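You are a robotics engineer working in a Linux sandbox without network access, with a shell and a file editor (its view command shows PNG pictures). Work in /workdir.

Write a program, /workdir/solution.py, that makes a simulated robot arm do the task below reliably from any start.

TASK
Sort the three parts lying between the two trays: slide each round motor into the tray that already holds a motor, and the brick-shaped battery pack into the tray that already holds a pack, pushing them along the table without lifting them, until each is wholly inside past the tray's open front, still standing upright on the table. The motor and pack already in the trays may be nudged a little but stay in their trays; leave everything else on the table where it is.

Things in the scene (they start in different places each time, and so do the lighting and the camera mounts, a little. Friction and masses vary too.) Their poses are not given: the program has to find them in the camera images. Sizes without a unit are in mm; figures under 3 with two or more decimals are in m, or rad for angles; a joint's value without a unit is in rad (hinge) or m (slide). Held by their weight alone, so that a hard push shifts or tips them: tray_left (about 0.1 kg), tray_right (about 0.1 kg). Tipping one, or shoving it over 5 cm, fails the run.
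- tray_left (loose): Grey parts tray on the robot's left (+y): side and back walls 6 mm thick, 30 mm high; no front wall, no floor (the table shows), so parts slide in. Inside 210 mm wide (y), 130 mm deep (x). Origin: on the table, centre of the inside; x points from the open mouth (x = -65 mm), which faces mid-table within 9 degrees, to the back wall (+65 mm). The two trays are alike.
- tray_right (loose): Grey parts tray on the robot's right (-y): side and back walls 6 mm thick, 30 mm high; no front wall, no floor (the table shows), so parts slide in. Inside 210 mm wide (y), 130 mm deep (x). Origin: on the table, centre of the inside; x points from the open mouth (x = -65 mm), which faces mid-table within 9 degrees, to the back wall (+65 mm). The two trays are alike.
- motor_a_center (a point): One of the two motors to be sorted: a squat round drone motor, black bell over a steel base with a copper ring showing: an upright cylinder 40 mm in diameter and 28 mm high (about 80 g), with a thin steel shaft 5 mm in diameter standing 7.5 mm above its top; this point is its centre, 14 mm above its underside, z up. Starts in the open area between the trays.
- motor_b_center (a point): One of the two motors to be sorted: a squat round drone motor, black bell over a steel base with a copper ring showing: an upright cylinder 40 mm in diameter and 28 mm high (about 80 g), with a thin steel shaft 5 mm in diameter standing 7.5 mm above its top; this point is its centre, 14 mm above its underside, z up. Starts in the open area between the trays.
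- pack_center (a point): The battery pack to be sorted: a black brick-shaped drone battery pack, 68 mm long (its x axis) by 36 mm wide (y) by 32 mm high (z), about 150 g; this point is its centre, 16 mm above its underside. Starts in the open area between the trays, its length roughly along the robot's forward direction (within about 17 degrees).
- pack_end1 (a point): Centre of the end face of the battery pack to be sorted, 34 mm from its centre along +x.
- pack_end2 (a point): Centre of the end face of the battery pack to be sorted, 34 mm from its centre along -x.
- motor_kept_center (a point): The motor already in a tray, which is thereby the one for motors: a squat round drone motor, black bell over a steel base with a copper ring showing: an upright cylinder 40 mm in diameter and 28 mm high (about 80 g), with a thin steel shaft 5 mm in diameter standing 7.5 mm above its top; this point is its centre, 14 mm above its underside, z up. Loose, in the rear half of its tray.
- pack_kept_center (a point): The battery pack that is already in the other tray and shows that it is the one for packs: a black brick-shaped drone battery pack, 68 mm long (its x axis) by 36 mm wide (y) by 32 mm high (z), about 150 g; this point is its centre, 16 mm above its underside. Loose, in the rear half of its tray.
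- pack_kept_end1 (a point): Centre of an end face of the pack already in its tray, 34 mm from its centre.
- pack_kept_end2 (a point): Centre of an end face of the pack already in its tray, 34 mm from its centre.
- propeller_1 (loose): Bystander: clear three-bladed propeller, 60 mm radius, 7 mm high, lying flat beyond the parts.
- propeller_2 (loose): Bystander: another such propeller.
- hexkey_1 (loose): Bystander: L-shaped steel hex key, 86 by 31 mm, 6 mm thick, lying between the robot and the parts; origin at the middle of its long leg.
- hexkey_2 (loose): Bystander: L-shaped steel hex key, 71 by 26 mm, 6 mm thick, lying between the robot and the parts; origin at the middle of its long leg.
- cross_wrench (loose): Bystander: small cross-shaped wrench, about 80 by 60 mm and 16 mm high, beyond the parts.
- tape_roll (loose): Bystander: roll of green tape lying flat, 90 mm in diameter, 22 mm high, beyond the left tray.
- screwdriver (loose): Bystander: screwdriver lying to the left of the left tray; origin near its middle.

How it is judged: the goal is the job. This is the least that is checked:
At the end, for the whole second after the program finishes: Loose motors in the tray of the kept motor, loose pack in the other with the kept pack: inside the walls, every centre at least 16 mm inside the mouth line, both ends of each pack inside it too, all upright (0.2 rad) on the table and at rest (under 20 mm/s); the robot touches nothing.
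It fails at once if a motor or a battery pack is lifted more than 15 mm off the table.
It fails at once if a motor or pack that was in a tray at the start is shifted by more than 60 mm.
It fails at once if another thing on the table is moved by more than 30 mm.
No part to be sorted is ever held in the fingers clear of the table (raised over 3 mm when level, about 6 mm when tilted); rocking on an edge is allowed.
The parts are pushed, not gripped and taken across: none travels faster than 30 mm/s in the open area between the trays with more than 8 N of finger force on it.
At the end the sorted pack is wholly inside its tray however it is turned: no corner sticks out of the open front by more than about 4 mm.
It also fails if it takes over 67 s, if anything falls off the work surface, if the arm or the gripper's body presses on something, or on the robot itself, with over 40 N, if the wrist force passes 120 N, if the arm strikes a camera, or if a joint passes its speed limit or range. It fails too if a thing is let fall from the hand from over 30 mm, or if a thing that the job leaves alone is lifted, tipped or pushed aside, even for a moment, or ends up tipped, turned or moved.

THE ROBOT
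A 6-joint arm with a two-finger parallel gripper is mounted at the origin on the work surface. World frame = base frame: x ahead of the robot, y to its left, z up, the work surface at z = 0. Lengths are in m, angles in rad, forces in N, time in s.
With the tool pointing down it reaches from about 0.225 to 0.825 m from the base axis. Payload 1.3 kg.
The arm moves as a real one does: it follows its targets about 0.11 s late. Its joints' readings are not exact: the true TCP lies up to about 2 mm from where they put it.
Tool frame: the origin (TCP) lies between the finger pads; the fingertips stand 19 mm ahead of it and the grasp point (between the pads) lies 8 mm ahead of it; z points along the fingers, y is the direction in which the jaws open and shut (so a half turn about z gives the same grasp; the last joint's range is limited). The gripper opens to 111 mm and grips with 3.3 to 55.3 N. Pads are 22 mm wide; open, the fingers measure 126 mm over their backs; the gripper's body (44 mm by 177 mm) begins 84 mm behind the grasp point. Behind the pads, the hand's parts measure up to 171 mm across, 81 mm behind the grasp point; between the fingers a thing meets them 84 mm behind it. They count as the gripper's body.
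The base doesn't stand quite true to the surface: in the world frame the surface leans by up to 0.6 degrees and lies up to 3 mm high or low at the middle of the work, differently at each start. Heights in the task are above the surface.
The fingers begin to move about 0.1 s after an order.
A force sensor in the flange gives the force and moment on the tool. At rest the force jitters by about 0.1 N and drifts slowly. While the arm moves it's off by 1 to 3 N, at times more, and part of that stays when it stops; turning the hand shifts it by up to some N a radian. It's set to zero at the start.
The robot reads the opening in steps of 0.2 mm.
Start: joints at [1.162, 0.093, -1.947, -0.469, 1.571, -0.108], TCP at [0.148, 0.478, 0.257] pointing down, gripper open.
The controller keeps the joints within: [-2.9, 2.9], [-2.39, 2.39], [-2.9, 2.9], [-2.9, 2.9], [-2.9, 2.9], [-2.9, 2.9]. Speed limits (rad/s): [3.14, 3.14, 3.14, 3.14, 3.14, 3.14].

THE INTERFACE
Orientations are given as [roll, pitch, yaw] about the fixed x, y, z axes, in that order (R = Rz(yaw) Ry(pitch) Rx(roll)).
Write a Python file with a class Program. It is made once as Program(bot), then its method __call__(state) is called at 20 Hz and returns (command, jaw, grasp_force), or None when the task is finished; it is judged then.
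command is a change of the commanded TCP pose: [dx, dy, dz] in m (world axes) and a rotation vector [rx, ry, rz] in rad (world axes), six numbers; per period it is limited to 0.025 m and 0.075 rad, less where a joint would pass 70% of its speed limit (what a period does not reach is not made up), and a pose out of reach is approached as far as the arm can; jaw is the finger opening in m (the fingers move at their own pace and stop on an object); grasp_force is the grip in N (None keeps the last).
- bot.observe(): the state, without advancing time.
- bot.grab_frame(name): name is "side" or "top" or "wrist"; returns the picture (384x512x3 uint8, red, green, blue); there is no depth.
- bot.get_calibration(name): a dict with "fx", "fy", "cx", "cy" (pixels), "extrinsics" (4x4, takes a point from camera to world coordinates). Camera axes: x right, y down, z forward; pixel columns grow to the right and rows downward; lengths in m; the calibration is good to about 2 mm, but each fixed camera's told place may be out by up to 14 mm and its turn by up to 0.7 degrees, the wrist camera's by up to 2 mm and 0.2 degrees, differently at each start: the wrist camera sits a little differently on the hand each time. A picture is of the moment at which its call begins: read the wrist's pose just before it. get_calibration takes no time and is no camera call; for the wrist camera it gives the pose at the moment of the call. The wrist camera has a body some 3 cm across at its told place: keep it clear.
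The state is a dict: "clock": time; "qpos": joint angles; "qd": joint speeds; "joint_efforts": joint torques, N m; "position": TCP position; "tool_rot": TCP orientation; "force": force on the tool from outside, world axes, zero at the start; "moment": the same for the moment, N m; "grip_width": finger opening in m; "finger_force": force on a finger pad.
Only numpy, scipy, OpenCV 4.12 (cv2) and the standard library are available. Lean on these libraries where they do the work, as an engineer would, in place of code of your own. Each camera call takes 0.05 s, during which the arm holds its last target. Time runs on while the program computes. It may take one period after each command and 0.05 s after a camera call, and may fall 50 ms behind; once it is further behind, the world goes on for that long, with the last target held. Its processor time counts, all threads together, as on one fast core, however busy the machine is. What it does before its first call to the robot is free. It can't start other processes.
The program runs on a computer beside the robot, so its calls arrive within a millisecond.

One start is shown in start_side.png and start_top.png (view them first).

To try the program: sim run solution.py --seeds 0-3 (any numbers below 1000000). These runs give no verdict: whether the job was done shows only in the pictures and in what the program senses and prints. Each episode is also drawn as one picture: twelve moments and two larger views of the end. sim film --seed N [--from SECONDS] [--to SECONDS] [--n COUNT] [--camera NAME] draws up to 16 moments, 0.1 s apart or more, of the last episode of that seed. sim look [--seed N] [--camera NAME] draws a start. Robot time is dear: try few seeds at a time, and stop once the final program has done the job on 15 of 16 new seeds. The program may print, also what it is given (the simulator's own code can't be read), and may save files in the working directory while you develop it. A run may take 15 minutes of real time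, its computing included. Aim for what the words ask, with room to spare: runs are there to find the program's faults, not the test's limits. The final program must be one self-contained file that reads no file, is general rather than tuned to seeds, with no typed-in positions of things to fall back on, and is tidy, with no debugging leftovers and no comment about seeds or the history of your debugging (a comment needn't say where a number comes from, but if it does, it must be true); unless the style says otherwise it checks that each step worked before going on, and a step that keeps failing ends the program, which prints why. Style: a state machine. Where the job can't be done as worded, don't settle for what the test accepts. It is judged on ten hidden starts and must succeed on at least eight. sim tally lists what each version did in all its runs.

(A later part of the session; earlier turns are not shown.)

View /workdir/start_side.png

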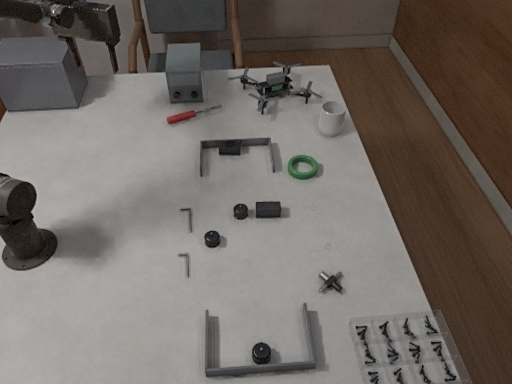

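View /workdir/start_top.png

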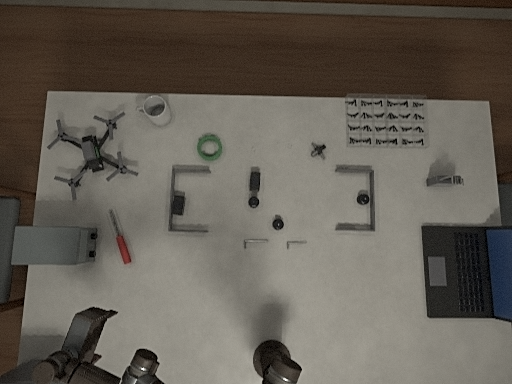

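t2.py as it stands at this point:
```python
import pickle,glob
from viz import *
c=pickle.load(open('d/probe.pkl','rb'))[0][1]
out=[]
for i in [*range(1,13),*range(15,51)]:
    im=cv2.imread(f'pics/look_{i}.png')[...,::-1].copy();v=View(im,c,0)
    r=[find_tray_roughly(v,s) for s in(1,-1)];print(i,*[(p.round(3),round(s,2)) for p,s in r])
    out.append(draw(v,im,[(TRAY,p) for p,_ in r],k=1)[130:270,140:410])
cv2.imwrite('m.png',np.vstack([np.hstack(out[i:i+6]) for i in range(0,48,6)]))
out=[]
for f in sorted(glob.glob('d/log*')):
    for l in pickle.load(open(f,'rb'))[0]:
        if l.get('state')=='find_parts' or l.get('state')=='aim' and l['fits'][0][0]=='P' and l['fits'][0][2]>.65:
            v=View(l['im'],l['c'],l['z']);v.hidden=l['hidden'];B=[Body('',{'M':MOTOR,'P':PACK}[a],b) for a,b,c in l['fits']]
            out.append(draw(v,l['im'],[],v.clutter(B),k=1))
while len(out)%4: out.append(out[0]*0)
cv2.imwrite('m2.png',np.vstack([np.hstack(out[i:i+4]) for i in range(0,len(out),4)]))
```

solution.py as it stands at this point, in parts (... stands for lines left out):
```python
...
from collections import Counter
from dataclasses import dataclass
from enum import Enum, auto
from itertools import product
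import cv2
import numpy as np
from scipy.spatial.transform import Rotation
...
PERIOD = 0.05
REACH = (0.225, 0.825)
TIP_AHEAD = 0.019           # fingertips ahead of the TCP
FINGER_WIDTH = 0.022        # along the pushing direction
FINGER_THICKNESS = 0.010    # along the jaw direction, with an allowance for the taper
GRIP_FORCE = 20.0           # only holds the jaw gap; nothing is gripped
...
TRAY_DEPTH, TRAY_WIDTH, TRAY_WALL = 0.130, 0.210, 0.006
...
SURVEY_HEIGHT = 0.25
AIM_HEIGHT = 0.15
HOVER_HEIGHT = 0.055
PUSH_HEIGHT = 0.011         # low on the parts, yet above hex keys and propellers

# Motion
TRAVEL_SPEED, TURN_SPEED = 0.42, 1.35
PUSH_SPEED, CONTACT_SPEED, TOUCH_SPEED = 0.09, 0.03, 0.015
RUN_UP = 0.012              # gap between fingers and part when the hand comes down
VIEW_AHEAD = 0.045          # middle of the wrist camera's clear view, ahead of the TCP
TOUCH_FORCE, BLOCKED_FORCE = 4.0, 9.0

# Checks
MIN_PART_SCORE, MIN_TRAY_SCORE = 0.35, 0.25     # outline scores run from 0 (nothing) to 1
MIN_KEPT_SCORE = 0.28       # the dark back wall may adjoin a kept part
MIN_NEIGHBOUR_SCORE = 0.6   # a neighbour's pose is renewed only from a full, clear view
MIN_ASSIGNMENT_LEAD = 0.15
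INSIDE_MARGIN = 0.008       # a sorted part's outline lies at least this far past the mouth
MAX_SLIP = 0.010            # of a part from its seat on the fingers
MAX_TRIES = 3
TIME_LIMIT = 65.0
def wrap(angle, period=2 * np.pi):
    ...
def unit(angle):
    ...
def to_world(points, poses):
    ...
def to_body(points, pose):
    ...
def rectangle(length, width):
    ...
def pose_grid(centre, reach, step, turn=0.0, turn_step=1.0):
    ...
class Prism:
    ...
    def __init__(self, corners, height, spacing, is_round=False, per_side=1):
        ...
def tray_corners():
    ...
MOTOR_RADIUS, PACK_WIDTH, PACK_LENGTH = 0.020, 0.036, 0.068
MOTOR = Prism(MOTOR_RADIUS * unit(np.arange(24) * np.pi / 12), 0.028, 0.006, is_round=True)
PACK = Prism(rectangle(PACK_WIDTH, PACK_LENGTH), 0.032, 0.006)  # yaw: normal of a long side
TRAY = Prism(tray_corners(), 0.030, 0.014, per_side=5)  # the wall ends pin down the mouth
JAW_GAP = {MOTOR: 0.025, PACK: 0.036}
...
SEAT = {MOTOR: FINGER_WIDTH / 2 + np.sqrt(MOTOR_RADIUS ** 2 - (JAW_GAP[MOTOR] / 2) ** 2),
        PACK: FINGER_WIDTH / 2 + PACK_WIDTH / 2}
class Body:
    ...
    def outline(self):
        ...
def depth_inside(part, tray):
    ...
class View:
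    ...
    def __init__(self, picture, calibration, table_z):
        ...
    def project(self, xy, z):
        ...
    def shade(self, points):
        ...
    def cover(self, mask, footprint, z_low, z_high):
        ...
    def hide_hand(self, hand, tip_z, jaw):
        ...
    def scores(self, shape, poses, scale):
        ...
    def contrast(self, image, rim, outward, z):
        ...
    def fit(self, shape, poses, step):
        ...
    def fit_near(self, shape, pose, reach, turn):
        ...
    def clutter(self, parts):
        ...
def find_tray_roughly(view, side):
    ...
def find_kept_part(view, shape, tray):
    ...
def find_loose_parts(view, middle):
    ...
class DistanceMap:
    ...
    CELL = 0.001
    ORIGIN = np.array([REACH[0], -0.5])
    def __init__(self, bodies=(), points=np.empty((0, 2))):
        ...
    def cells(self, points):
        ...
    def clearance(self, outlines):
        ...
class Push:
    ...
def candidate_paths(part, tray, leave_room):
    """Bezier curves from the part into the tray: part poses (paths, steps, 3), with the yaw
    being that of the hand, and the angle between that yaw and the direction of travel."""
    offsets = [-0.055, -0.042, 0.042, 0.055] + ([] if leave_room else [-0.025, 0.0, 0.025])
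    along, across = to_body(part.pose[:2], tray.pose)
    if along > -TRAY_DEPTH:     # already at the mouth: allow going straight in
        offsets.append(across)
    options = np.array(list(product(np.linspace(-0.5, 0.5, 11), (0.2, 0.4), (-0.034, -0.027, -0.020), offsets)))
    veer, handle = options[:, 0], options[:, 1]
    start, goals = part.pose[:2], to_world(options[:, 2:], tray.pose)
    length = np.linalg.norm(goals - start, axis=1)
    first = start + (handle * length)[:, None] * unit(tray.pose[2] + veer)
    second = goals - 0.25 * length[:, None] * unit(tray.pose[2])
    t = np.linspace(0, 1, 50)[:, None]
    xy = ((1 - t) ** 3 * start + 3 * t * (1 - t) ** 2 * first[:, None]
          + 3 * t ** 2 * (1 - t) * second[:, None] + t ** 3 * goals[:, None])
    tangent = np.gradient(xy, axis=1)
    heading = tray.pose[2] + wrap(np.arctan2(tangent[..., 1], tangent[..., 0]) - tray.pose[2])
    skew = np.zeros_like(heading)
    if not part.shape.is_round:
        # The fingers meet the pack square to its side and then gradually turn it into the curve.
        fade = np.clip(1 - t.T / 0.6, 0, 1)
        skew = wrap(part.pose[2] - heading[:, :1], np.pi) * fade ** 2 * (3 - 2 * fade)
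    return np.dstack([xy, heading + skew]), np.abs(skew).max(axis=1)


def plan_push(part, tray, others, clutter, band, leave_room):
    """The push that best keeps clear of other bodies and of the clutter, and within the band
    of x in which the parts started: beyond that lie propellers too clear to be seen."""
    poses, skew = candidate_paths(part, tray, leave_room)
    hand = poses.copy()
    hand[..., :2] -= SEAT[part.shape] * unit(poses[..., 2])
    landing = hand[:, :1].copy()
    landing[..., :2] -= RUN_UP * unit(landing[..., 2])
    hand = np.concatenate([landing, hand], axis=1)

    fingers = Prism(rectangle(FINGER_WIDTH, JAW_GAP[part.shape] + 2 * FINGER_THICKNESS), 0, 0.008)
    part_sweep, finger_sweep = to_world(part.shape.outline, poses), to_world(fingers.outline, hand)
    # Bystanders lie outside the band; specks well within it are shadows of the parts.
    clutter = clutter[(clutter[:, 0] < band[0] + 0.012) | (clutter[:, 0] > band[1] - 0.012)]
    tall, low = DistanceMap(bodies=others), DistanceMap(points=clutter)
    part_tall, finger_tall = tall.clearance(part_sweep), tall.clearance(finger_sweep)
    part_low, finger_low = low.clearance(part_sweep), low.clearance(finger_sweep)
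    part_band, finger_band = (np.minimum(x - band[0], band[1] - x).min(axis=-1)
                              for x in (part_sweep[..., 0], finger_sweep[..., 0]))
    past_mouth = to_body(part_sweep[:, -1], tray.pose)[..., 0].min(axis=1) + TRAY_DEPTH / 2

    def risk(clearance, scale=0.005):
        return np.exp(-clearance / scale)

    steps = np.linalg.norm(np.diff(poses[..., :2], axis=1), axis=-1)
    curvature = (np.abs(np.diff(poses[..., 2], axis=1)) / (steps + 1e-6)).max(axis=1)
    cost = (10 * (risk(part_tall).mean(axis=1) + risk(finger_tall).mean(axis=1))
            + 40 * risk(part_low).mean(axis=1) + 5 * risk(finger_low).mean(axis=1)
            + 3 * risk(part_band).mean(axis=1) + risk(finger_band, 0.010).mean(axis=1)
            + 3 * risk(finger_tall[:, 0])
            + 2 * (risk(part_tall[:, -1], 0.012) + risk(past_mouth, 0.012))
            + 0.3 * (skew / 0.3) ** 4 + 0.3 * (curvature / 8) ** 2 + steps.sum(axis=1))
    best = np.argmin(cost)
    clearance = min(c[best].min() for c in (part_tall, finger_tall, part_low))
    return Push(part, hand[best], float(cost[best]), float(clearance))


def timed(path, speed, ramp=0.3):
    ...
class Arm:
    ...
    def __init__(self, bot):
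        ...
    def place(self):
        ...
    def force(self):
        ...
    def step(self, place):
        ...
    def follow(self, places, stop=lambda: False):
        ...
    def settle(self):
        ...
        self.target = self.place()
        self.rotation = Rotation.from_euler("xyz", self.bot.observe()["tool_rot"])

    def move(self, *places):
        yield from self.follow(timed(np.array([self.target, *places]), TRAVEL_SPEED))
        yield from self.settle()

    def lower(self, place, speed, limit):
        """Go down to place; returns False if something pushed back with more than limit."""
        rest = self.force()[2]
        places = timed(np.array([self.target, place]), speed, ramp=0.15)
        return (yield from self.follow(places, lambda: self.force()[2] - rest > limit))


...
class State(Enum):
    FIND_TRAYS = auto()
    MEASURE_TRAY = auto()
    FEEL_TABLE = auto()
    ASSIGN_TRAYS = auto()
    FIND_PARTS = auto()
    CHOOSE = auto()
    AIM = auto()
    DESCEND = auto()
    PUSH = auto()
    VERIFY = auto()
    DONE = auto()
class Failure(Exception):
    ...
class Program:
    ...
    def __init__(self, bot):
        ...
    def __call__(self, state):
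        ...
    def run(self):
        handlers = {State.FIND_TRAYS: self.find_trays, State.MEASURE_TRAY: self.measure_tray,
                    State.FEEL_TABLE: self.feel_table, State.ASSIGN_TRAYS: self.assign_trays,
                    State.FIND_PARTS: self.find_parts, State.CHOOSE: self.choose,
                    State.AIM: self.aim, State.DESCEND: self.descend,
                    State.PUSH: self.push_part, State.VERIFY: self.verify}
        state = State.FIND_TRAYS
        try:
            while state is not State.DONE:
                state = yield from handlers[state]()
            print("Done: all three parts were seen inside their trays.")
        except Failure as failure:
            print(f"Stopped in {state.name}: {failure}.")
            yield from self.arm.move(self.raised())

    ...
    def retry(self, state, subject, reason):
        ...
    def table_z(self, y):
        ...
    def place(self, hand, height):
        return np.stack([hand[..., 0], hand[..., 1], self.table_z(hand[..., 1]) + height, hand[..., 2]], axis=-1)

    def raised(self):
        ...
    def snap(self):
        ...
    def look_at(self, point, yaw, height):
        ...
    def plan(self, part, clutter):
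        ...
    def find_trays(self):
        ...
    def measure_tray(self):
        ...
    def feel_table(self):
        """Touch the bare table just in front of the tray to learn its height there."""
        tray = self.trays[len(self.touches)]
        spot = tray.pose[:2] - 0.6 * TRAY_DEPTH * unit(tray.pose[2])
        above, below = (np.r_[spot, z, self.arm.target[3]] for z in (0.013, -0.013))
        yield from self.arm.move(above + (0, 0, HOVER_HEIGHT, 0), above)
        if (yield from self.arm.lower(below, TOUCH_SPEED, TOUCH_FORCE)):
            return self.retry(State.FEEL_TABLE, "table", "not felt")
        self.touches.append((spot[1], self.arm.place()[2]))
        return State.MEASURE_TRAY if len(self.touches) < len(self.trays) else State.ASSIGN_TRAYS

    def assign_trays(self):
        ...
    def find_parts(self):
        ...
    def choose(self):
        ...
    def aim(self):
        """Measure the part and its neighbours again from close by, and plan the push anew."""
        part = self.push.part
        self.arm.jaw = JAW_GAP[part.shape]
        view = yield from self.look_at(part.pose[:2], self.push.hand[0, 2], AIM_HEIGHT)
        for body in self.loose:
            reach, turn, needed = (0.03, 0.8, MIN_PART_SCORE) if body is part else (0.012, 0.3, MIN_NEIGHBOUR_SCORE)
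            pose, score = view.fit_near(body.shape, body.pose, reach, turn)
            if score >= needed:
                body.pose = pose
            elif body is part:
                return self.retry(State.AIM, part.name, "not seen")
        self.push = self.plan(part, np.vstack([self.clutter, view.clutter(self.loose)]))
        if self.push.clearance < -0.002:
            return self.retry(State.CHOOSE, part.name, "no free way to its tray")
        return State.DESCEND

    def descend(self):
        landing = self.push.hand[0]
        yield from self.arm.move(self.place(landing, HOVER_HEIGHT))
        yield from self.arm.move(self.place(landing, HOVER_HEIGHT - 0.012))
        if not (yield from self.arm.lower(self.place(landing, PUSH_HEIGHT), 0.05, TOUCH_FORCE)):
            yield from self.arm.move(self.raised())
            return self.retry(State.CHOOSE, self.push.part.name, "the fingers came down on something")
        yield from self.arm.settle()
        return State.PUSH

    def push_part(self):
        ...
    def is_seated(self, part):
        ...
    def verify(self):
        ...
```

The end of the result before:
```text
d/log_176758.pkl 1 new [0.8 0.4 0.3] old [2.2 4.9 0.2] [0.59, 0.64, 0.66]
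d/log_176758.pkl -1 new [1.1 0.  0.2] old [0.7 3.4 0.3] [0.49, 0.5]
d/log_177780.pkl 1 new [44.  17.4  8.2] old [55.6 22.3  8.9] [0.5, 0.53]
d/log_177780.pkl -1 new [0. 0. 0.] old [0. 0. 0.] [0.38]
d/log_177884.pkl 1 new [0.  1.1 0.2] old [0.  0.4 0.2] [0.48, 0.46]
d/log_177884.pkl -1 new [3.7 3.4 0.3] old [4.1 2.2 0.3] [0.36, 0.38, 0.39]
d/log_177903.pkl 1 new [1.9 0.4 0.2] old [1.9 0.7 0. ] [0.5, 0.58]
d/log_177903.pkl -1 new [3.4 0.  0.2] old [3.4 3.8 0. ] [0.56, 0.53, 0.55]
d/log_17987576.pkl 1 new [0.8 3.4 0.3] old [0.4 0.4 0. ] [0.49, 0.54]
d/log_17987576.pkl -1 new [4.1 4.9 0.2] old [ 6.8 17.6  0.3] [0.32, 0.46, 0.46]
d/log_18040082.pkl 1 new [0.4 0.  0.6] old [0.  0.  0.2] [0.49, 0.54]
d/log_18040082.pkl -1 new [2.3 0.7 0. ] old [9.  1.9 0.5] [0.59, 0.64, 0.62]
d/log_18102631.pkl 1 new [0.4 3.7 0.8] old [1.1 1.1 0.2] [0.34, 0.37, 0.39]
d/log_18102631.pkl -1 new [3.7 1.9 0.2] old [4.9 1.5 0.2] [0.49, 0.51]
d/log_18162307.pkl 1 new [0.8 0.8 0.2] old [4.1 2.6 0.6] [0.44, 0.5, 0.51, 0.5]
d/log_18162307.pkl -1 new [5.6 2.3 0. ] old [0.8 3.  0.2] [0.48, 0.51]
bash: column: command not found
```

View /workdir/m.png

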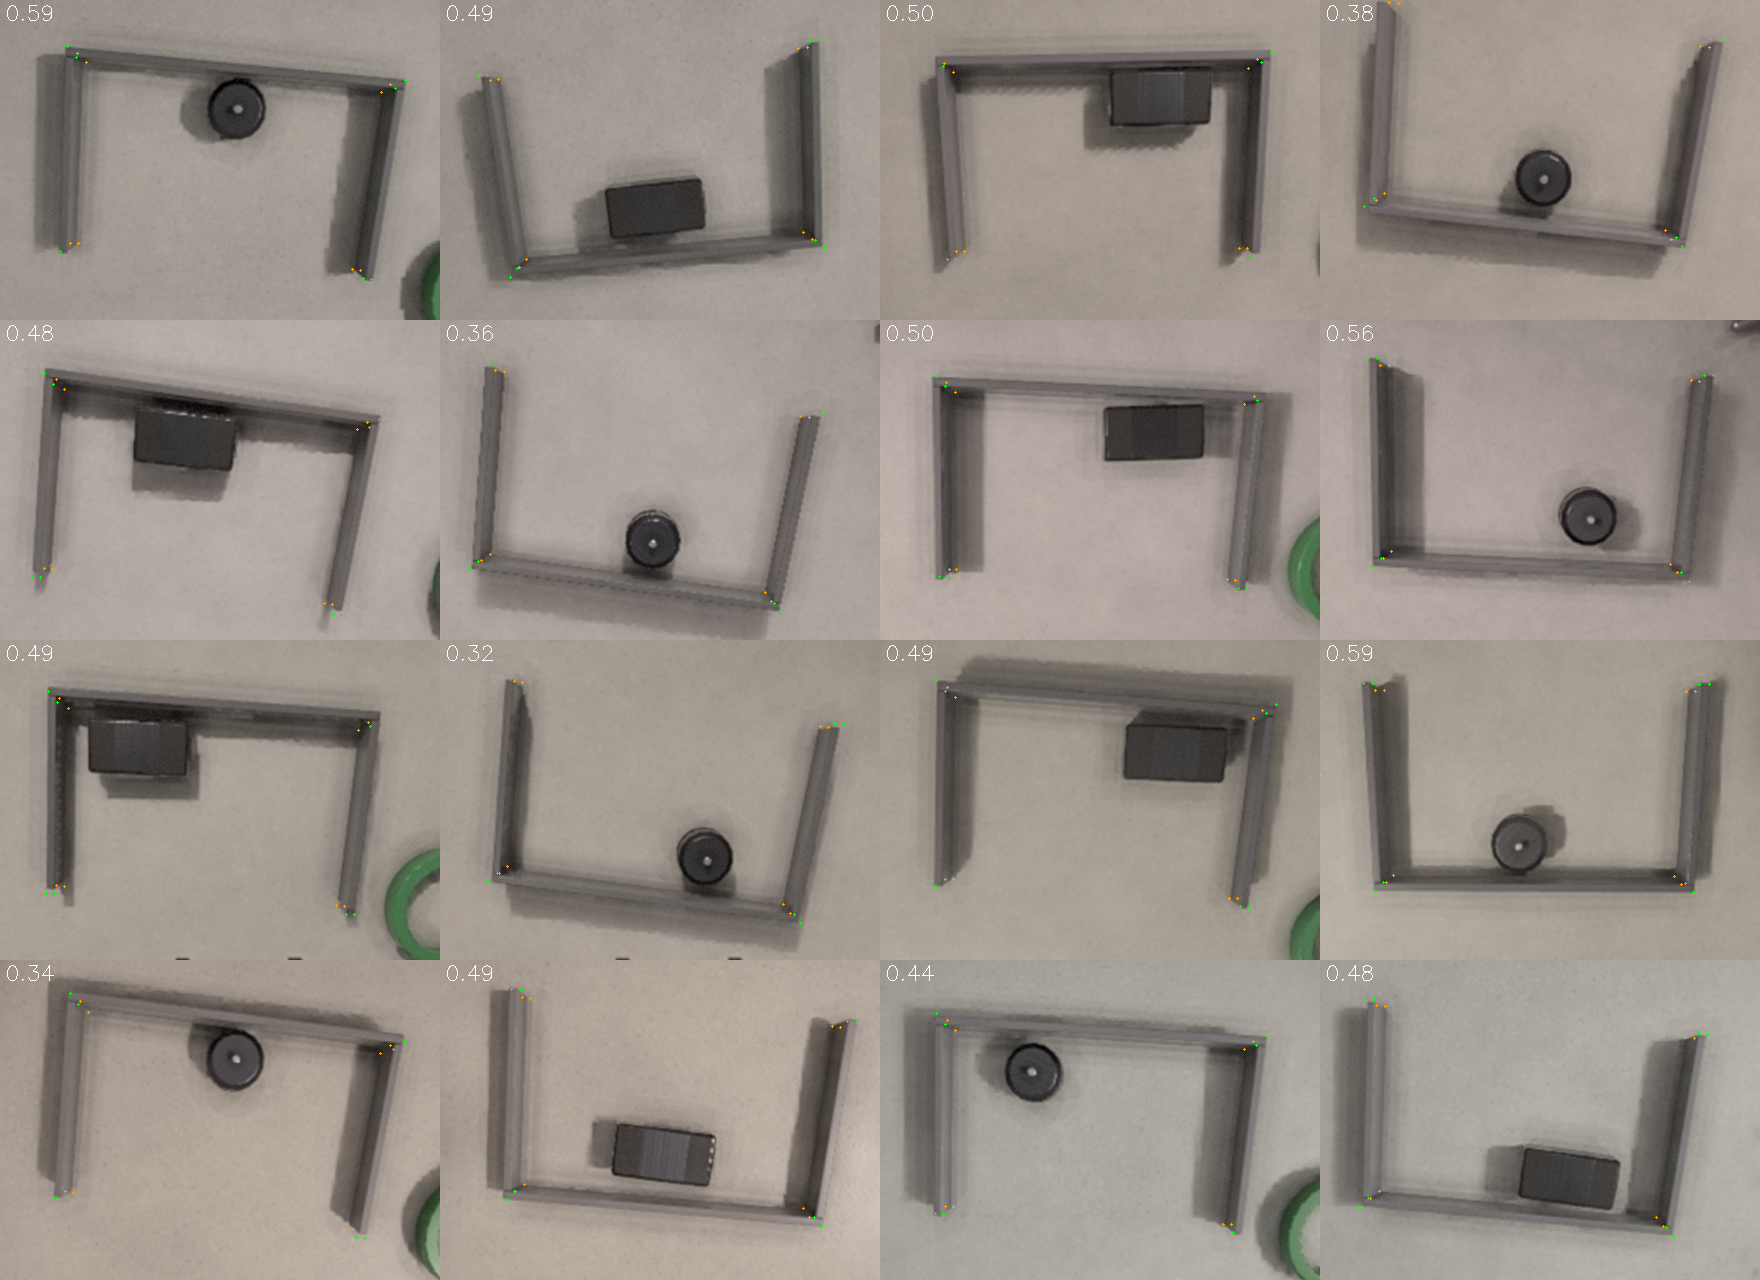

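```bash
cd /workdir; python3 - <<'E'
s=open('solution.py').read()
def rep(a,b):
    global s
    assert s.count(a)==1,a
    s=s.replace(a,b)
rep("= 0.35, 0.25     #","= 0.35, 0.18     #")
rep("""        if (yield from self.arm.lower(below, TOUCH_SPEED, TOUCH_FORCE)):
            return self.retry(State.FEEL_TABLE, "table", "not felt")
""","""        rest = self.arm.force()[2]
        yield from self.arm.lower(below, TOUCH_SPEED)
        yield np.zeros(6)
        if self.arm.force()[2] - rest < TOUCH_FORCE:    # a real contact outlasts the motion
            return self.retry(State.FEEL_TABLE, "table", "not felt")
""")
rep("""    def lower(self, place, speed, limit):
        \"\"\"Go down to place; returns False if something pushed back with more than limit.\"\"\"""","""    def lower(self, place, speed):
        \"\"\"Go down to place; returns False if the fingers met something on the way.\"\"\"""")
rep("- rest > limit))","- rest > TOUCH_FORCE))")
rep("PUSH_HEIGHT), 0.05, TOUCH_FORCE))","PUSH_HEIGHT), DESCENT_SPEED))")
rep("PUSH_SPEED, CONTACT_SPEED, TOUCH_SPEED = 0.09, 0.03, 0.015","PUSH_SPEED, CONTACT_SPEED = 0.09, 0.03\nDESCENT_SPEED, TOUCH_SPEED = 0.05, 0.015")
rep("""        landing = self.push.hand[0]
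""","""        \"\"\"Come down behind the part; the short second move takes out the first one's error.\"\"\"
        landing = self.push.hand[0]
""")
rep("""            print("Done: all three parts were seen inside their trays.")
""","""            print("Done. Seen past the tray's mouth:", ", ".join(
                f"{part.name} by {1000 * depth_inside(part, self.tray_for[part.shape]):.0f} mm"
                for part in self.sorted))
""")
rep("""            reach, turn, needed = (0.03, 0.8, MIN_PART_SCORE) if body is part else (0.012, 0.3, MIN_NEIGHBOUR_SCORE)
            pose, score = view.fit_near(body.shape, body.pose, reach, turn)
            if score >= needed:
""","""            reach, turn = (0.03, 0.8) if body is part else (0.012, 0.3)
            pose, score = view.fit_near(body.shape, body.pose, reach, turn)
            if score >= (MIN_PART_SCORE if body is part else MIN_NEIGHBOUR_SCORE):
""")
rep("""        return np.stack([hand[..., 0], hand[..., 1], self.table_z(hand[..., 1]) + height, hand[..., 2]], axis=-1)
""","""        x, y, yaw = np.moveaxis(hand, -1, 0)
        return np.stack([x, y, self.table_z(y) + height, yaw], axis=-1)
""")
rep("""    options = np.array(list(product(np.linspace(-0.5, 0.5, 11), (0.2, 0.4), (-0.034, -0.027, -0.020), offsets)))
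""","""    veers, handles, depths = np.linspace(-0.5, 0.5, 11), (0.2, 0.4), (-0.034, -0.027, -0.020)
    options = np.array(list(product(veers, handles, depths, offsets)))
""")
rep("""being that of the hand, and the angle between that yaw and the direction of travel.\"\"\"""","""being that of the hand, and the largest angle between that yaw and the direction of travel.
    With leave_room the curves end to one side, so that another part fits alongside.\"\"\"""")
rep("propellers too clear to be seen","propellers too clear to be seen reliably")
open('solution.py','w').write(s)
E
python3 t2.py | tr -d '(),[]ary' | awk '{printf "%s %s %s | %s %s %s\n",$2,$3,$5,$6,$7,$9}' | paste - - -; python3 -m pyflakes solution.py 2>&1 | head; awk 'length>110' solution.py; sed -n '395,640p' solution.py
```

```text
0.536 0.32 0.41 | 0.564 -0.257 0.37	0.521 0.341 0.42 | 0.544 -0.282 0.32	0.522 0.316 0.45 | 0.546 -0.257 0.3
0.528 0.284 0.44 | 0.536 -0.304 0.33	0.549 0.304 0.32 | 0.539 -0.302 0.41	0.549 0.34 0.44 | 0.537 -0.286 0.35
0.527 0.322 0.33 | 0.563 -0.272 0.34	0.538 0.324 0.49 | 0.525 -0.29 0.4	0.529 0.358 0.27 | 0.558 -0.273 0.4
0.539 0.306 0.34 | 0.561 -0.255 0.28	0.583 0.316 0.35 | 0.559 -0.284 0.29	0.507 0.298 0.33 | 0.538 -0.278 0.47
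0.516 0.348 0.32 | 0.534 -0.286 0.49	0.551 0.333 0.43 | 0.537 -0.264 0.36	0.563 0.326 0.33 | 0.562 -0.274 0.49
0.551 0.32 0.32 | 0.552 -0.314 0.45	0.515 0.294 0.31 | 0.551 -0.324 0.48	0.558 0.288 0.4 | 0.534 -0.308 0.33
0.552 0.318 0.38 | 0.582 -0.294 0.36	0.516 0.35 0.34 | 0.529 -0.26 0.46	0.562 0.356 0.29 | 0.543 -0.268 0.34
0.524 0.346 0.39 | 0.546 -0.244 0.37	0.52 0.292 0.47 | 0.548 -0.284 0.4	0.557 0.324 0.4 | 0.561 -0.263 0.48
0.522 0.298 0.5 | 0.539 -0.296 0.36	0.523 0.288 0.25 | 0.548 -0.296 0.39	0.543 0.3 0.36 | 0.562 -0.284 0.3
0.562 0.296 0.47 | 0.579 -0.279 0.44	0.529 0.318 0.33 | 0.503 -0.308 0.5	0.496 0.298 0.4 | 0.536 -0.336 0.35
0.497 0.314 0.28 | 0.558 -0.27 0.47	0.545 0.314 0.27 | 0.545 -0.286 0.38	0.525 0.328 0.46 | 0.585 -0.261 0.4
0.554 0.316 0.48 | 0.565 -0.308 0.41	0.505 0.333 0.28 | 0.533 -0.265 0.37	0.511 0.316 0.27 | 0.533 -0.326 0.36
0.517 0.338 0.39 | 0.552 -0.265 0.41	0.527 0.31 0.49 | 0.539 -0.308 0.37	0.553 0.292 0.36 | 0.58 -0.324 0.51
0.526 0.326 0.39 | 0.55 -0.257 0.48	0.53 0.31 0.42 | 0.552 -0.279 0.36	0.563 0.341 0.39 | 0.577 -0.298 0.4
0.561 0.334 0.27 | 0.526 -0.245 0.42	0.525 0.32 0.4 | 0.567 -0.274 0.37	0.522 0.34 0.5 | 0.551 -0.286 0.3
0.536 0.31 0.36 | 0.553 -0.288 0.36	0.577 0.3 0.35 | 0.597 -0.306 0.33	0.544 0.33 0.49 | 0.595 -0.304 0.35
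        self.target = self.place()
        self.rotation = Rotation.from_euler("xyz", bot.observe()["tool_rot"])

    def place(self):
        state = self.bot.observe()
        return np.r_[state["position"] - np.array([0, 0, TIP_AHEAD]), state["tool_rot"][2]]

    def force(self):
        return np.array(self.bot.observe()["force"])

    def step(self, place):
        rotation = Rotation.from_euler("xyz", [np.pi, 0, place[3]])
        command = np.r_[place[:3] - self.target[:3], (rotation * self.rotation.inv()).as_rotvec()]
        self.target, self.rotation = np.array(place), rotation
        return command

    def follow(self, places, stop=lambda: False):
        """Run through the places; returns False if stop() cut the motion short."""
        for place in places:
            if stop():
                return False
            yield self.step(place)
        return True

    def settle(self):
        """Wait until the arm is still, then count further motion from where it really is."""
        for waited in range(16):
            if waited >= 3 and np.abs(self.bot.observe()["qd"]).max() < 0.01:
                break
            yield np.zeros(6)
        self.target = self.place()
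        self.rotation = Rotation.from_euler("xyz", self.bot.observe()["tool_rot"])

    def move(self, *places):
        yield from self.follow(timed(np.array([self.target, *places]), TRAVEL_SPEED))
        yield from self.settle()

    def lower(self, place, speed):
        """Go down to place; returns False if the fingers met something on the way."""
        rest = self.force()[2]
        places = timed(np.array([self.target, place]), speed, ramp=0.15)
        return (yield from self.follow(places, lambda: self.force()[2] - rest > TOUCH_FORCE))


# ---------------------------------------------------------------- the task

class State(Enum):
    FIND_TRAYS = auto()
    MEASURE_TRAY = auto()
    FEEL_TABLE = auto()
    ASSIGN_TRAYS = auto()
    FIND_PARTS = auto()
    CHOOSE = auto()
    AIM = auto()
    DESCEND = auto()
    PUSH = auto()
    VERIFY = auto()
    DONE = auto()


class Failure(Exception):
    pass


class Program:
    """Each state is a generator that yields commands and returns the next state."""

    def __init__(self, bot):
        self.bot = bot
        self.arm = Arm(bot)
        self.trays = []
        self.touches = []       # (y, z) of the table where it was felt
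        self.contents = {}      # tray -> shape -> (pose, score) of the best fit in it
        self.tray_for = {}      # shape -> tray
        self.kept, self.loose, self.sorted = [], [], []
        self.clutter = self.band = self.push = None
        self.failures = Counter()
        self.commands = self.run()

    def __call__(self, state):
        if state["clock"] > TIME_LIMIT:
            print("Stopped: out of time.")
            return None
        command = next(self.commands, None)
        return None if command is None else (command, self.arm.jaw, GRIP_FORCE)

    def run(self):
        handlers = {State.FIND_TRAYS: self.find_trays, State.MEASURE_TRAY: self.measure_tray,
                    State.FEEL_TABLE: self.feel_table, State.ASSIGN_TRAYS: self.assign_trays,
                    State.FIND_PARTS: self.find_parts, State.CHOOSE: self.choose,
                    State.AIM: self.aim, State.DESCEND: self.descend,
                    State.PUSH: self.push_part, State.VERIFY: self.verify}
        state = State.FIND_TRAYS
        try:
            while state is not State.DONE:
                state = yield from handlers[state]()
            print("Done. Seen past the tray's mouth:", ", ".join(
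                f"{part.name} by {1000 * depth_inside(part, self.tray_for[part.shape]):.0f} mm"
                for part in self.sorted))
        except Failure as failure:
            print(f"Stopped in {state.name}: {failure}.")
            yield from self.arm.move(self.raised())

    # Helpers

    def retry(self, state, subject, reason):
        """Note a failed step and go to state, unless work on this subject keeps failing."""
        self.failures[subject] += 1
        if self.failures[subject] >= MAX_TRIES:
            raise Failure(f"{subject}: {reason}, after {MAX_TRIES} tries")
        print(f"Trying again, {subject}: {reason}.")
        return state

    def table_z(self, y):
        """Height of the table, interpolated between the places where it was touched."""
        if not self.touches:
            return 0.0
        return np.interp(y, *np.array(sorted(self.touches)).T)

    def place(self, hand, height):
        x, y, yaw = np.moveaxis(hand, -1, 0)
        return np.stack([x, y, self.table_z(y) + height, yaw], axis=-1)

    def raised(self):
        """The present place, lifted above the parts if it is lower."""
        place = self.arm.target.copy()
        place[2] = max(place[2], self.table_z(place[1]) + HOVER_HEIGHT)
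        return place

    def snap(self):
        place, jaw = self.arm.place(), self.bot.observe()["grip_width"]
        calibration = self.bot.get_calibration("wrist")
        view = View(self.bot.grab_frame("wrist"), calibration, self.table_z(place[1]))
        view.hide_hand(place[[0, 1, 3]], place[2], jaw)
        return view

    def look_at(self, point, yaw, height):
        hand = np.r_[point - VIEW_AHEAD * unit(yaw), yaw]
        yield from self.arm.move(self.raised(), self.place(hand, height))
        return self.snap()

    def plan(self, part, clutter):
        others = [b for b in self.trays + self.kept + self.sorted + self.loose if b is not part]
        leave_room = any(b.shape is part.shape and b is not part for b in self.loose)
        return plan_push(part, self.tray_for[part.shape], others, clutter, self.band, leave_room)

    # States

    def find_trays(self):
        yield np.zeros(6)
        view = View(self.bot.grab_frame("top"), self.bot.get_calibration("top"), 0.0)
        self.trays = []
        for name, side in (("left tray", 1), ("right tray", -1)):
            pose, score = find_tray_roughly(view, side)
            if score < MIN_TRAY_SCORE:
                return self.retry(State.FIND_TRAYS, name, "not seen from above")
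            self.trays.append(Body(name, TRAY, pose))
        return State.MEASURE_TRAY

    def measure_tray(self):
        tray = self.trays[len(self.touches)]
        height = SURVEY_HEIGHT + 0.03 * self.failures[tray.name]
        view = yield from self.look_at(tray.pose[:2], np.pi / 2, height)
        pose, score = view.fit_near(TRAY, tray.pose, 0.036, 0.08)
        if score < MIN_TRAY_SCORE:
            return self.retry(State.MEASURE_TRAY, tray.name, "not seen from the wrist")
        tray.pose = pose
        self.contents[tray] = {shape: find_kept_part(view, shape, tray) for shape in (MOTOR, PACK)}
        if max(score for _, score in self.contents[tray].values()) < MIN_KEPT_SCORE:
            return self.retry(State.MEASURE_TRAY, tray.name, "no part seen in it")
        return State.FEEL_TABLE

    def feel_table(self):
        """Touch the bare table just in front of the tray to learn its height there."""
        tray = self.trays[len(self.touches)]
        spot = tray.pose[:2] - 0.6 * TRAY_DEPTH * unit(tray.pose[2])
        above, below = (np.r_[spot, z, self.arm.target[3]] for z in (0.013, -0.013))
        yield from self.arm.move(above + (0, 0, HOVER_HEIGHT, 0), above)
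        rest = self.arm.force()[2]
        yield from self.arm.lower(below, TOUCH_SPEED)
        yield np.zeros(6)
        if self.arm.force()[2] - rest < TOUCH_FORCE:    # a real contact outlasts the motion
            return self.retry(State.FEEL_TABLE, "table", "not felt")
        self.touches.append((spot[1], self.arm.place()[2]))
        return State.MEASURE_TRAY if len(self.touches) < len(self.trays) else State.ASSIGN_TRAYS

    def assign_trays(self):
        """Decide which tray holds the motor and which the pack, from both trays' pictures."""
        yield np.zeros(6)
        options = [dict(zip(shapes, self.trays)) for shapes in ((MOTOR, PACK), (PACK, MOTOR))]
        totals = [sum(self.contents[tray][shape][1] for shape, tray in option.items()) for option in options]
        if abs(totals[0] - totals[1]) < MIN_ASSIGNMENT_LEAD:
            self.touches = []
            return self.retry(State.MEASURE_TRAY, "trays", "cannot tell which holds the motor")
        self.tray_for = options[np.argmax(totals)]
        self.kept = [Body(f"part kept in the {tray.name}", shape, self.contents[tray][shape][0])
                     for shape, tray in self.tray_for.items()]
        return State.FIND_PARTS

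    def find_parts(self):
        middle = np.mean([tray.pose[:2] for tray in self.trays], axis=0)
        height = SURVEY_HEIGHT + 0.04 * self.failures["loose parts"]
        view = yield from self.look_at(middle, np.pi / 2, height)
        found = find_loose_parts(view, middle)
        for part, score in found:
            if score < MIN_PART_SCORE:
                return self.retry(State.FIND_PARTS, "loose parts", f"the {part.name} was not seen")
        self.loose = [part for part, _ in found]
        self.clutter = view.clutter(self.loose)
        x = np.vstack([part.outline() for part in self.loose])[:, 0]
        self.band = (x.min(), x.max())
        return State.CHOOSE

    def choose(self):
        """Take the part with the freest way next; turning the hand round costs a little."""
        yield np.zeros(6)
        if not self.loose:
            return State.DONE
        self.push = min((self.plan(part, self.clutter) for part in self.loose),
                        key=lambda push: push.cost + 0.1 * abs(push.hand[0, 2] - self.arm.target[3]))
        return State.AIM

    def aim(self):
        """Measure the part and its neighbours again from close by, and plan the push anew."""
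        part = self.push.part
        self.arm.jaw = JAW_GAP[part.shape]
        view = yield from self.look_at(part.pose[:2], self.push.hand[0, 2], AIM_HEIGHT)
        for body in self.loose:
            reach, turn = (0.03, 0.8) if body is part else (0.012, 0.3)
            pose, score = view.fit_near(body.shape, body.pose, reach, turn)
            if score >= (MIN_PART_SCORE if body is part else MIN_NEIGHBOUR_SCORE):
                body.pose = pose
            elif body is part:
                return self.retry(State.AIM, part.name, "not seen")
        self.push = self.plan(part, np.vstack([self.clutter, view.clutter(self.loose)]))
        if self.push.clearance < -0.002:
            return self.retry(State.CHOOSE, part.name, "no free way to its tray")
        return State.DESCEND

    def descend(self):
        """Come down behind the part; the short second move takes out the first one's error."""
        landing = self.push.hand[0]
        yield from self.arm.move(self.place(landing, HOVER_HEIGHT))
        yield from self.arm.move(self.place(landing, HOVER_HEIGHT - 0.012))
        if not (yield from self.arm.lower(self.place(landing, PUSH_HEIGHT), DESCENT_SPEED)):
            yield from self.arm.move(self.raised())
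```

```bash
cd /workdir; sed -i 's/= 0.35, 0.18     #/= 0.35, 0.15     #/' solution.py; sim run solution.py --seeds 100-103
```

```text
seed 100: ran (54.29 s, 0.84 s of it while the program computed)
  peaks (forces smoothed over 0.04 s; joint_speed as a share of its limit): {'wrist_N': 14.34, 'joint_speed': 0.48}
  printed:
    Trying again, table: not felt.
    Trying again, table: not felt.
    Done. Seen past the tray's mouth: pack by 23 mm, first motor by 30 mm, second motor by 28 mm
seed 101: ran (52.95 s, 0.85 s of it while the program computed)
  peaks (forces smoothed over 0.04 s; joint_speed as a share of its limit): {'wrist_N': 17.06, 'joint_speed': 0.45}
  printed:
    Trying again, table: not felt.
    Done. Seen past the tray's mouth: second motor by 28 mm, pack by 28 mm, first motor by 23 mm
seed 102: ran (11.94 s, 0.14 s of it while the program computed)
  peaks (forces smoothed over 0.04 s; joint_speed as a share of its limit): {'wrist_N': 10.21, 'joint_speed': 0.4}
  printed:
    Trying again, table: not felt.
    Trying again, table: not felt.
    Stopped in FEEL_TABLE: table: not felt, after 3 tries.
seed 103: ran (11.88 s, 0.13 s of it while the program computed)
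  peaks (forces smoothed over 0.04 s; joint_speed as a share of its limit): {'wrist_N': 7.8, 'joint_speed': 0.38}
  printed:
    Trying again, table: not felt.
    Trying again, table: not felt.
    Stopped in FEEL_TABLE: table: not felt, after 3 tries.
seed 100 drawn, picture: /workdir/pics/film_15_100.png
seed 101 drawn, picture: /workdir/pics/film_15_101.png
seed 102 drawn, picture: /workdir/pics/film_15_102.png
seed 103 drawn, picture: /workdir/pics/film_15_103.png
4 run
```

```bash
cd /workdir; cat solution.py - > f3.py <<'E'
_P=Program
class Program(_P):
    def feel_table(s):
        tray = s.trays[0]
        spot = tray.pose[:2] - 0.6 * TRAY_DEPTH * unit(tray.pose[2])
        above, below = (np.r_[spot, z, s.arm.target[3]] for z in (0.013, -0.013))
        yield from s.arm.move(above + (0, 0, HOVER_HEIGHT, 0), above)
        def p(t): print(t,'%.2f z %.2f tgt %.2f'%(s.bot.observe()['clock'],s.arm.place()[2]*1e3,s.arm.target[2]*1e3),s.arm.force().round(1))
        for c in s.arm.lower(below, TOUCH_SPEED):
            p('d'); yield c
        for i in range(10):
            p('h'); yield np.zeros(6)
        raise Failure('x')
E
sim run f3.py --seeds 103
```

```text
seed 103: ran (7.83 s, 0.13 s of it while the program computed)
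  peaks (forces smoothed over 0.04 s; joint_speed as a share of its limit): {'wrist_N': 7.56, 'joint_speed': 0.38}
  printed:
    d 3.73 z 13.75 tgt 13.75 [0.3 0.6 0.1]
    d 3.78 z 13.69 tgt 13.75 [0.2 0.6 0.1]
    d 3.83 z 13.69 tgt 13.50 [0.3 0.9 0.2]
    d 3.88 z 13.74 tgt 13.00 [0.4 1.1 0.2]
    d 3.93 z 13.63 tgt 12.25 [0.4 0.5 0.5]
    d 3.98 z 13.07 tgt 11.50 [0.3 0.7 0.1]
    d 4.03 z 12.18 tgt 10.75 [ 0.1  0.7 -0.3]
    d 4.08 z 11.30 tgt 10.00 [-0.1  0.8 -0.3]
    d 4.13 z 10.52 tgt 9.25 [0.3 0.6 0.1]
    d 4.18 z 10.00 tgt 8.50 [-0.1  0.8  0.1]
    d 4.23 z 9.39 tgt 7.75 [0.1 0.6 0.3]
    d 4.28 z 8.58 tgt 7.00 [-0.1  0.9  0.2]
    d 4.33 z 7.62 tgt 6.26 [-0.2  0.6 -0. ]
    d 4.38 z 6.89 tgt 5.51 [0.1 0.6 0.5]
    d 4.43 z 6.20 tgt 4.76 [0.1 0.3 0.4]
    d 4.48 z 5.48 tgt 4.01 [ 0.1  0.5 -0.1]
    d 4.53 z 4.76 tgt 3.26 [ 0.1  0.5 -0.1]
    d 4.58 z 4.00 tgt 2.51 [-0.1  0.8  0.1]
    d 4.63 z 3.27 tgt 1.76 [0.3 0.9 0.1]
    d 4.68 z 2.53 tgt 1.01 [ 0.   0.4 -0.1]
    d 4.73 z 1.80 tgt 0.26 [ 0.3  0.4 -0.1]
    d 4.78 z 1.03 tgt -0.49 [0.3 0.8 0.3]
    d 4.83 z 0.30 tgt -1.24 [ 0.1  0.4 -0. ]
    d 4.88 z -0.45 tgt -1.99 [ 0.1  0.3 -0.1]
    d 4.93 z -1.21 tgt -2.74 [-0.3  0.5 -0.2]
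    h 4.98 z -1.82 tgt -2.74 [-3.2 -0.5  6. ]
    h 5.03 z -1.76 tgt -2.74 [-1.   0.1  1. ]
    h 5.08 z -1.80 tgt -2.74 [-0.7 -0.2  1.7]
    h 5.13 z -1.83 tgt -2.74 [-5.3 -1.2 11.1]
    h 5.18 z -1.77 tgt -2.74 [-0.3  0.3  1.4]
    h 5.23 z -1.86 tgt -2.74 [-4.  -0.8  9.7]
    h 5.28 z -1.87 tgt -2.74 [-2.5 -0.5  6.8]
    h 5.33 z -1.84 tgt -2.74 [-1.7  0.1  4.8]
    h 5.38 z -1.84 tgt -2.74 [-1.8 -0.2  4.6]
    h 5.43 z -1.83 tgt -2.74 [-2.1 -0.2  5.4]
    Stopped in FEEL_TABLE: x.
seed 103 drawn, picture: /workdir/pics/film_16_103.png
1 run
```

```bash
cd /workdir; python3 - <<'E'
s=open('solution.py').read()
a=s.index("        rest = self.arm.force()[2]\n        yield from self.arm.lower(below");b=s.index("        self.touches.append(")
s=s[:a]+'''        reached_bottom = yield from self.arm.lower(below, TOUCH_SPEED)
        # The force chatters on contact; a real contact also keeps the hand from sinking further.
        felt_at = self.arm.place()[2]
        yield from self.arm.follow([self.arm.target - (0, 0, 0.0005, 0)] * 3)
        if reached_bottom or felt_at - self.arm.place()[2] > 0.001:
            return self.retry(State.FEEL_TABLE, "table", "not felt")
'''+s[b:]
open('solution.py','w').write(s)
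E
sim run solution.py --seeds 200-203
```

```text
seed 200: ran (48.0 s, 0.65 s of it while the program computed)
  peaks (forces smoothed over 0.04 s; joint_speed as a share of its limit): {'wrist_N': 14.42, 'joint_speed': 0.41}
  printed:
    Done. Seen past the tray's mouth: pack by 22 mm, second motor by 26 mm, first motor by 23 mm
seed 201: ran (53.19 s, 0.79 s of it while the program computed)
  peaks (forces smoothed over 0.04 s; joint_speed as a share of its limit): {'wrist_N': 17.05, 'joint_speed': 0.41}
  printed:
    Done. Seen past the tray's mouth: first motor by 30 mm, pack by 20 mm, second motor by 30 mm
seed 202: ran (50.09 s, 0.69 s of it while the program computed)
  peaks (forces smoothed over 0.04 s; joint_speed as a share of its limit): {'wrist_N': 13.81, 'joint_speed': 0.46}
  printed:
    Done. Seen past the tray's mouth: pack by 26 mm, first motor by 30 mm, second motor by 26 mm
seed 203: ran (49.43 s, 0.78 s of it while the program computed)
  peaks (forces smoothed over 0.04 s; joint_speed as a share of its limit): {'wrist_N': 14.86, 'joint_speed': 0.42}
  printed:
    Done. Seen past the tray's mouth: second motor by 31 mm, first motor by 30 mm, pack by 30 mm
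seed 200 drawn, picture: /workdir/pics/film_20_200.png
seed 201 drawn, picture: /workdir/pics/film_20_201.png
seed 202 drawn, picture: /workdir/pics/film_20_202.png
seed 203 drawn, picture: /workdir/pics/film_20_203.png
4 run
```

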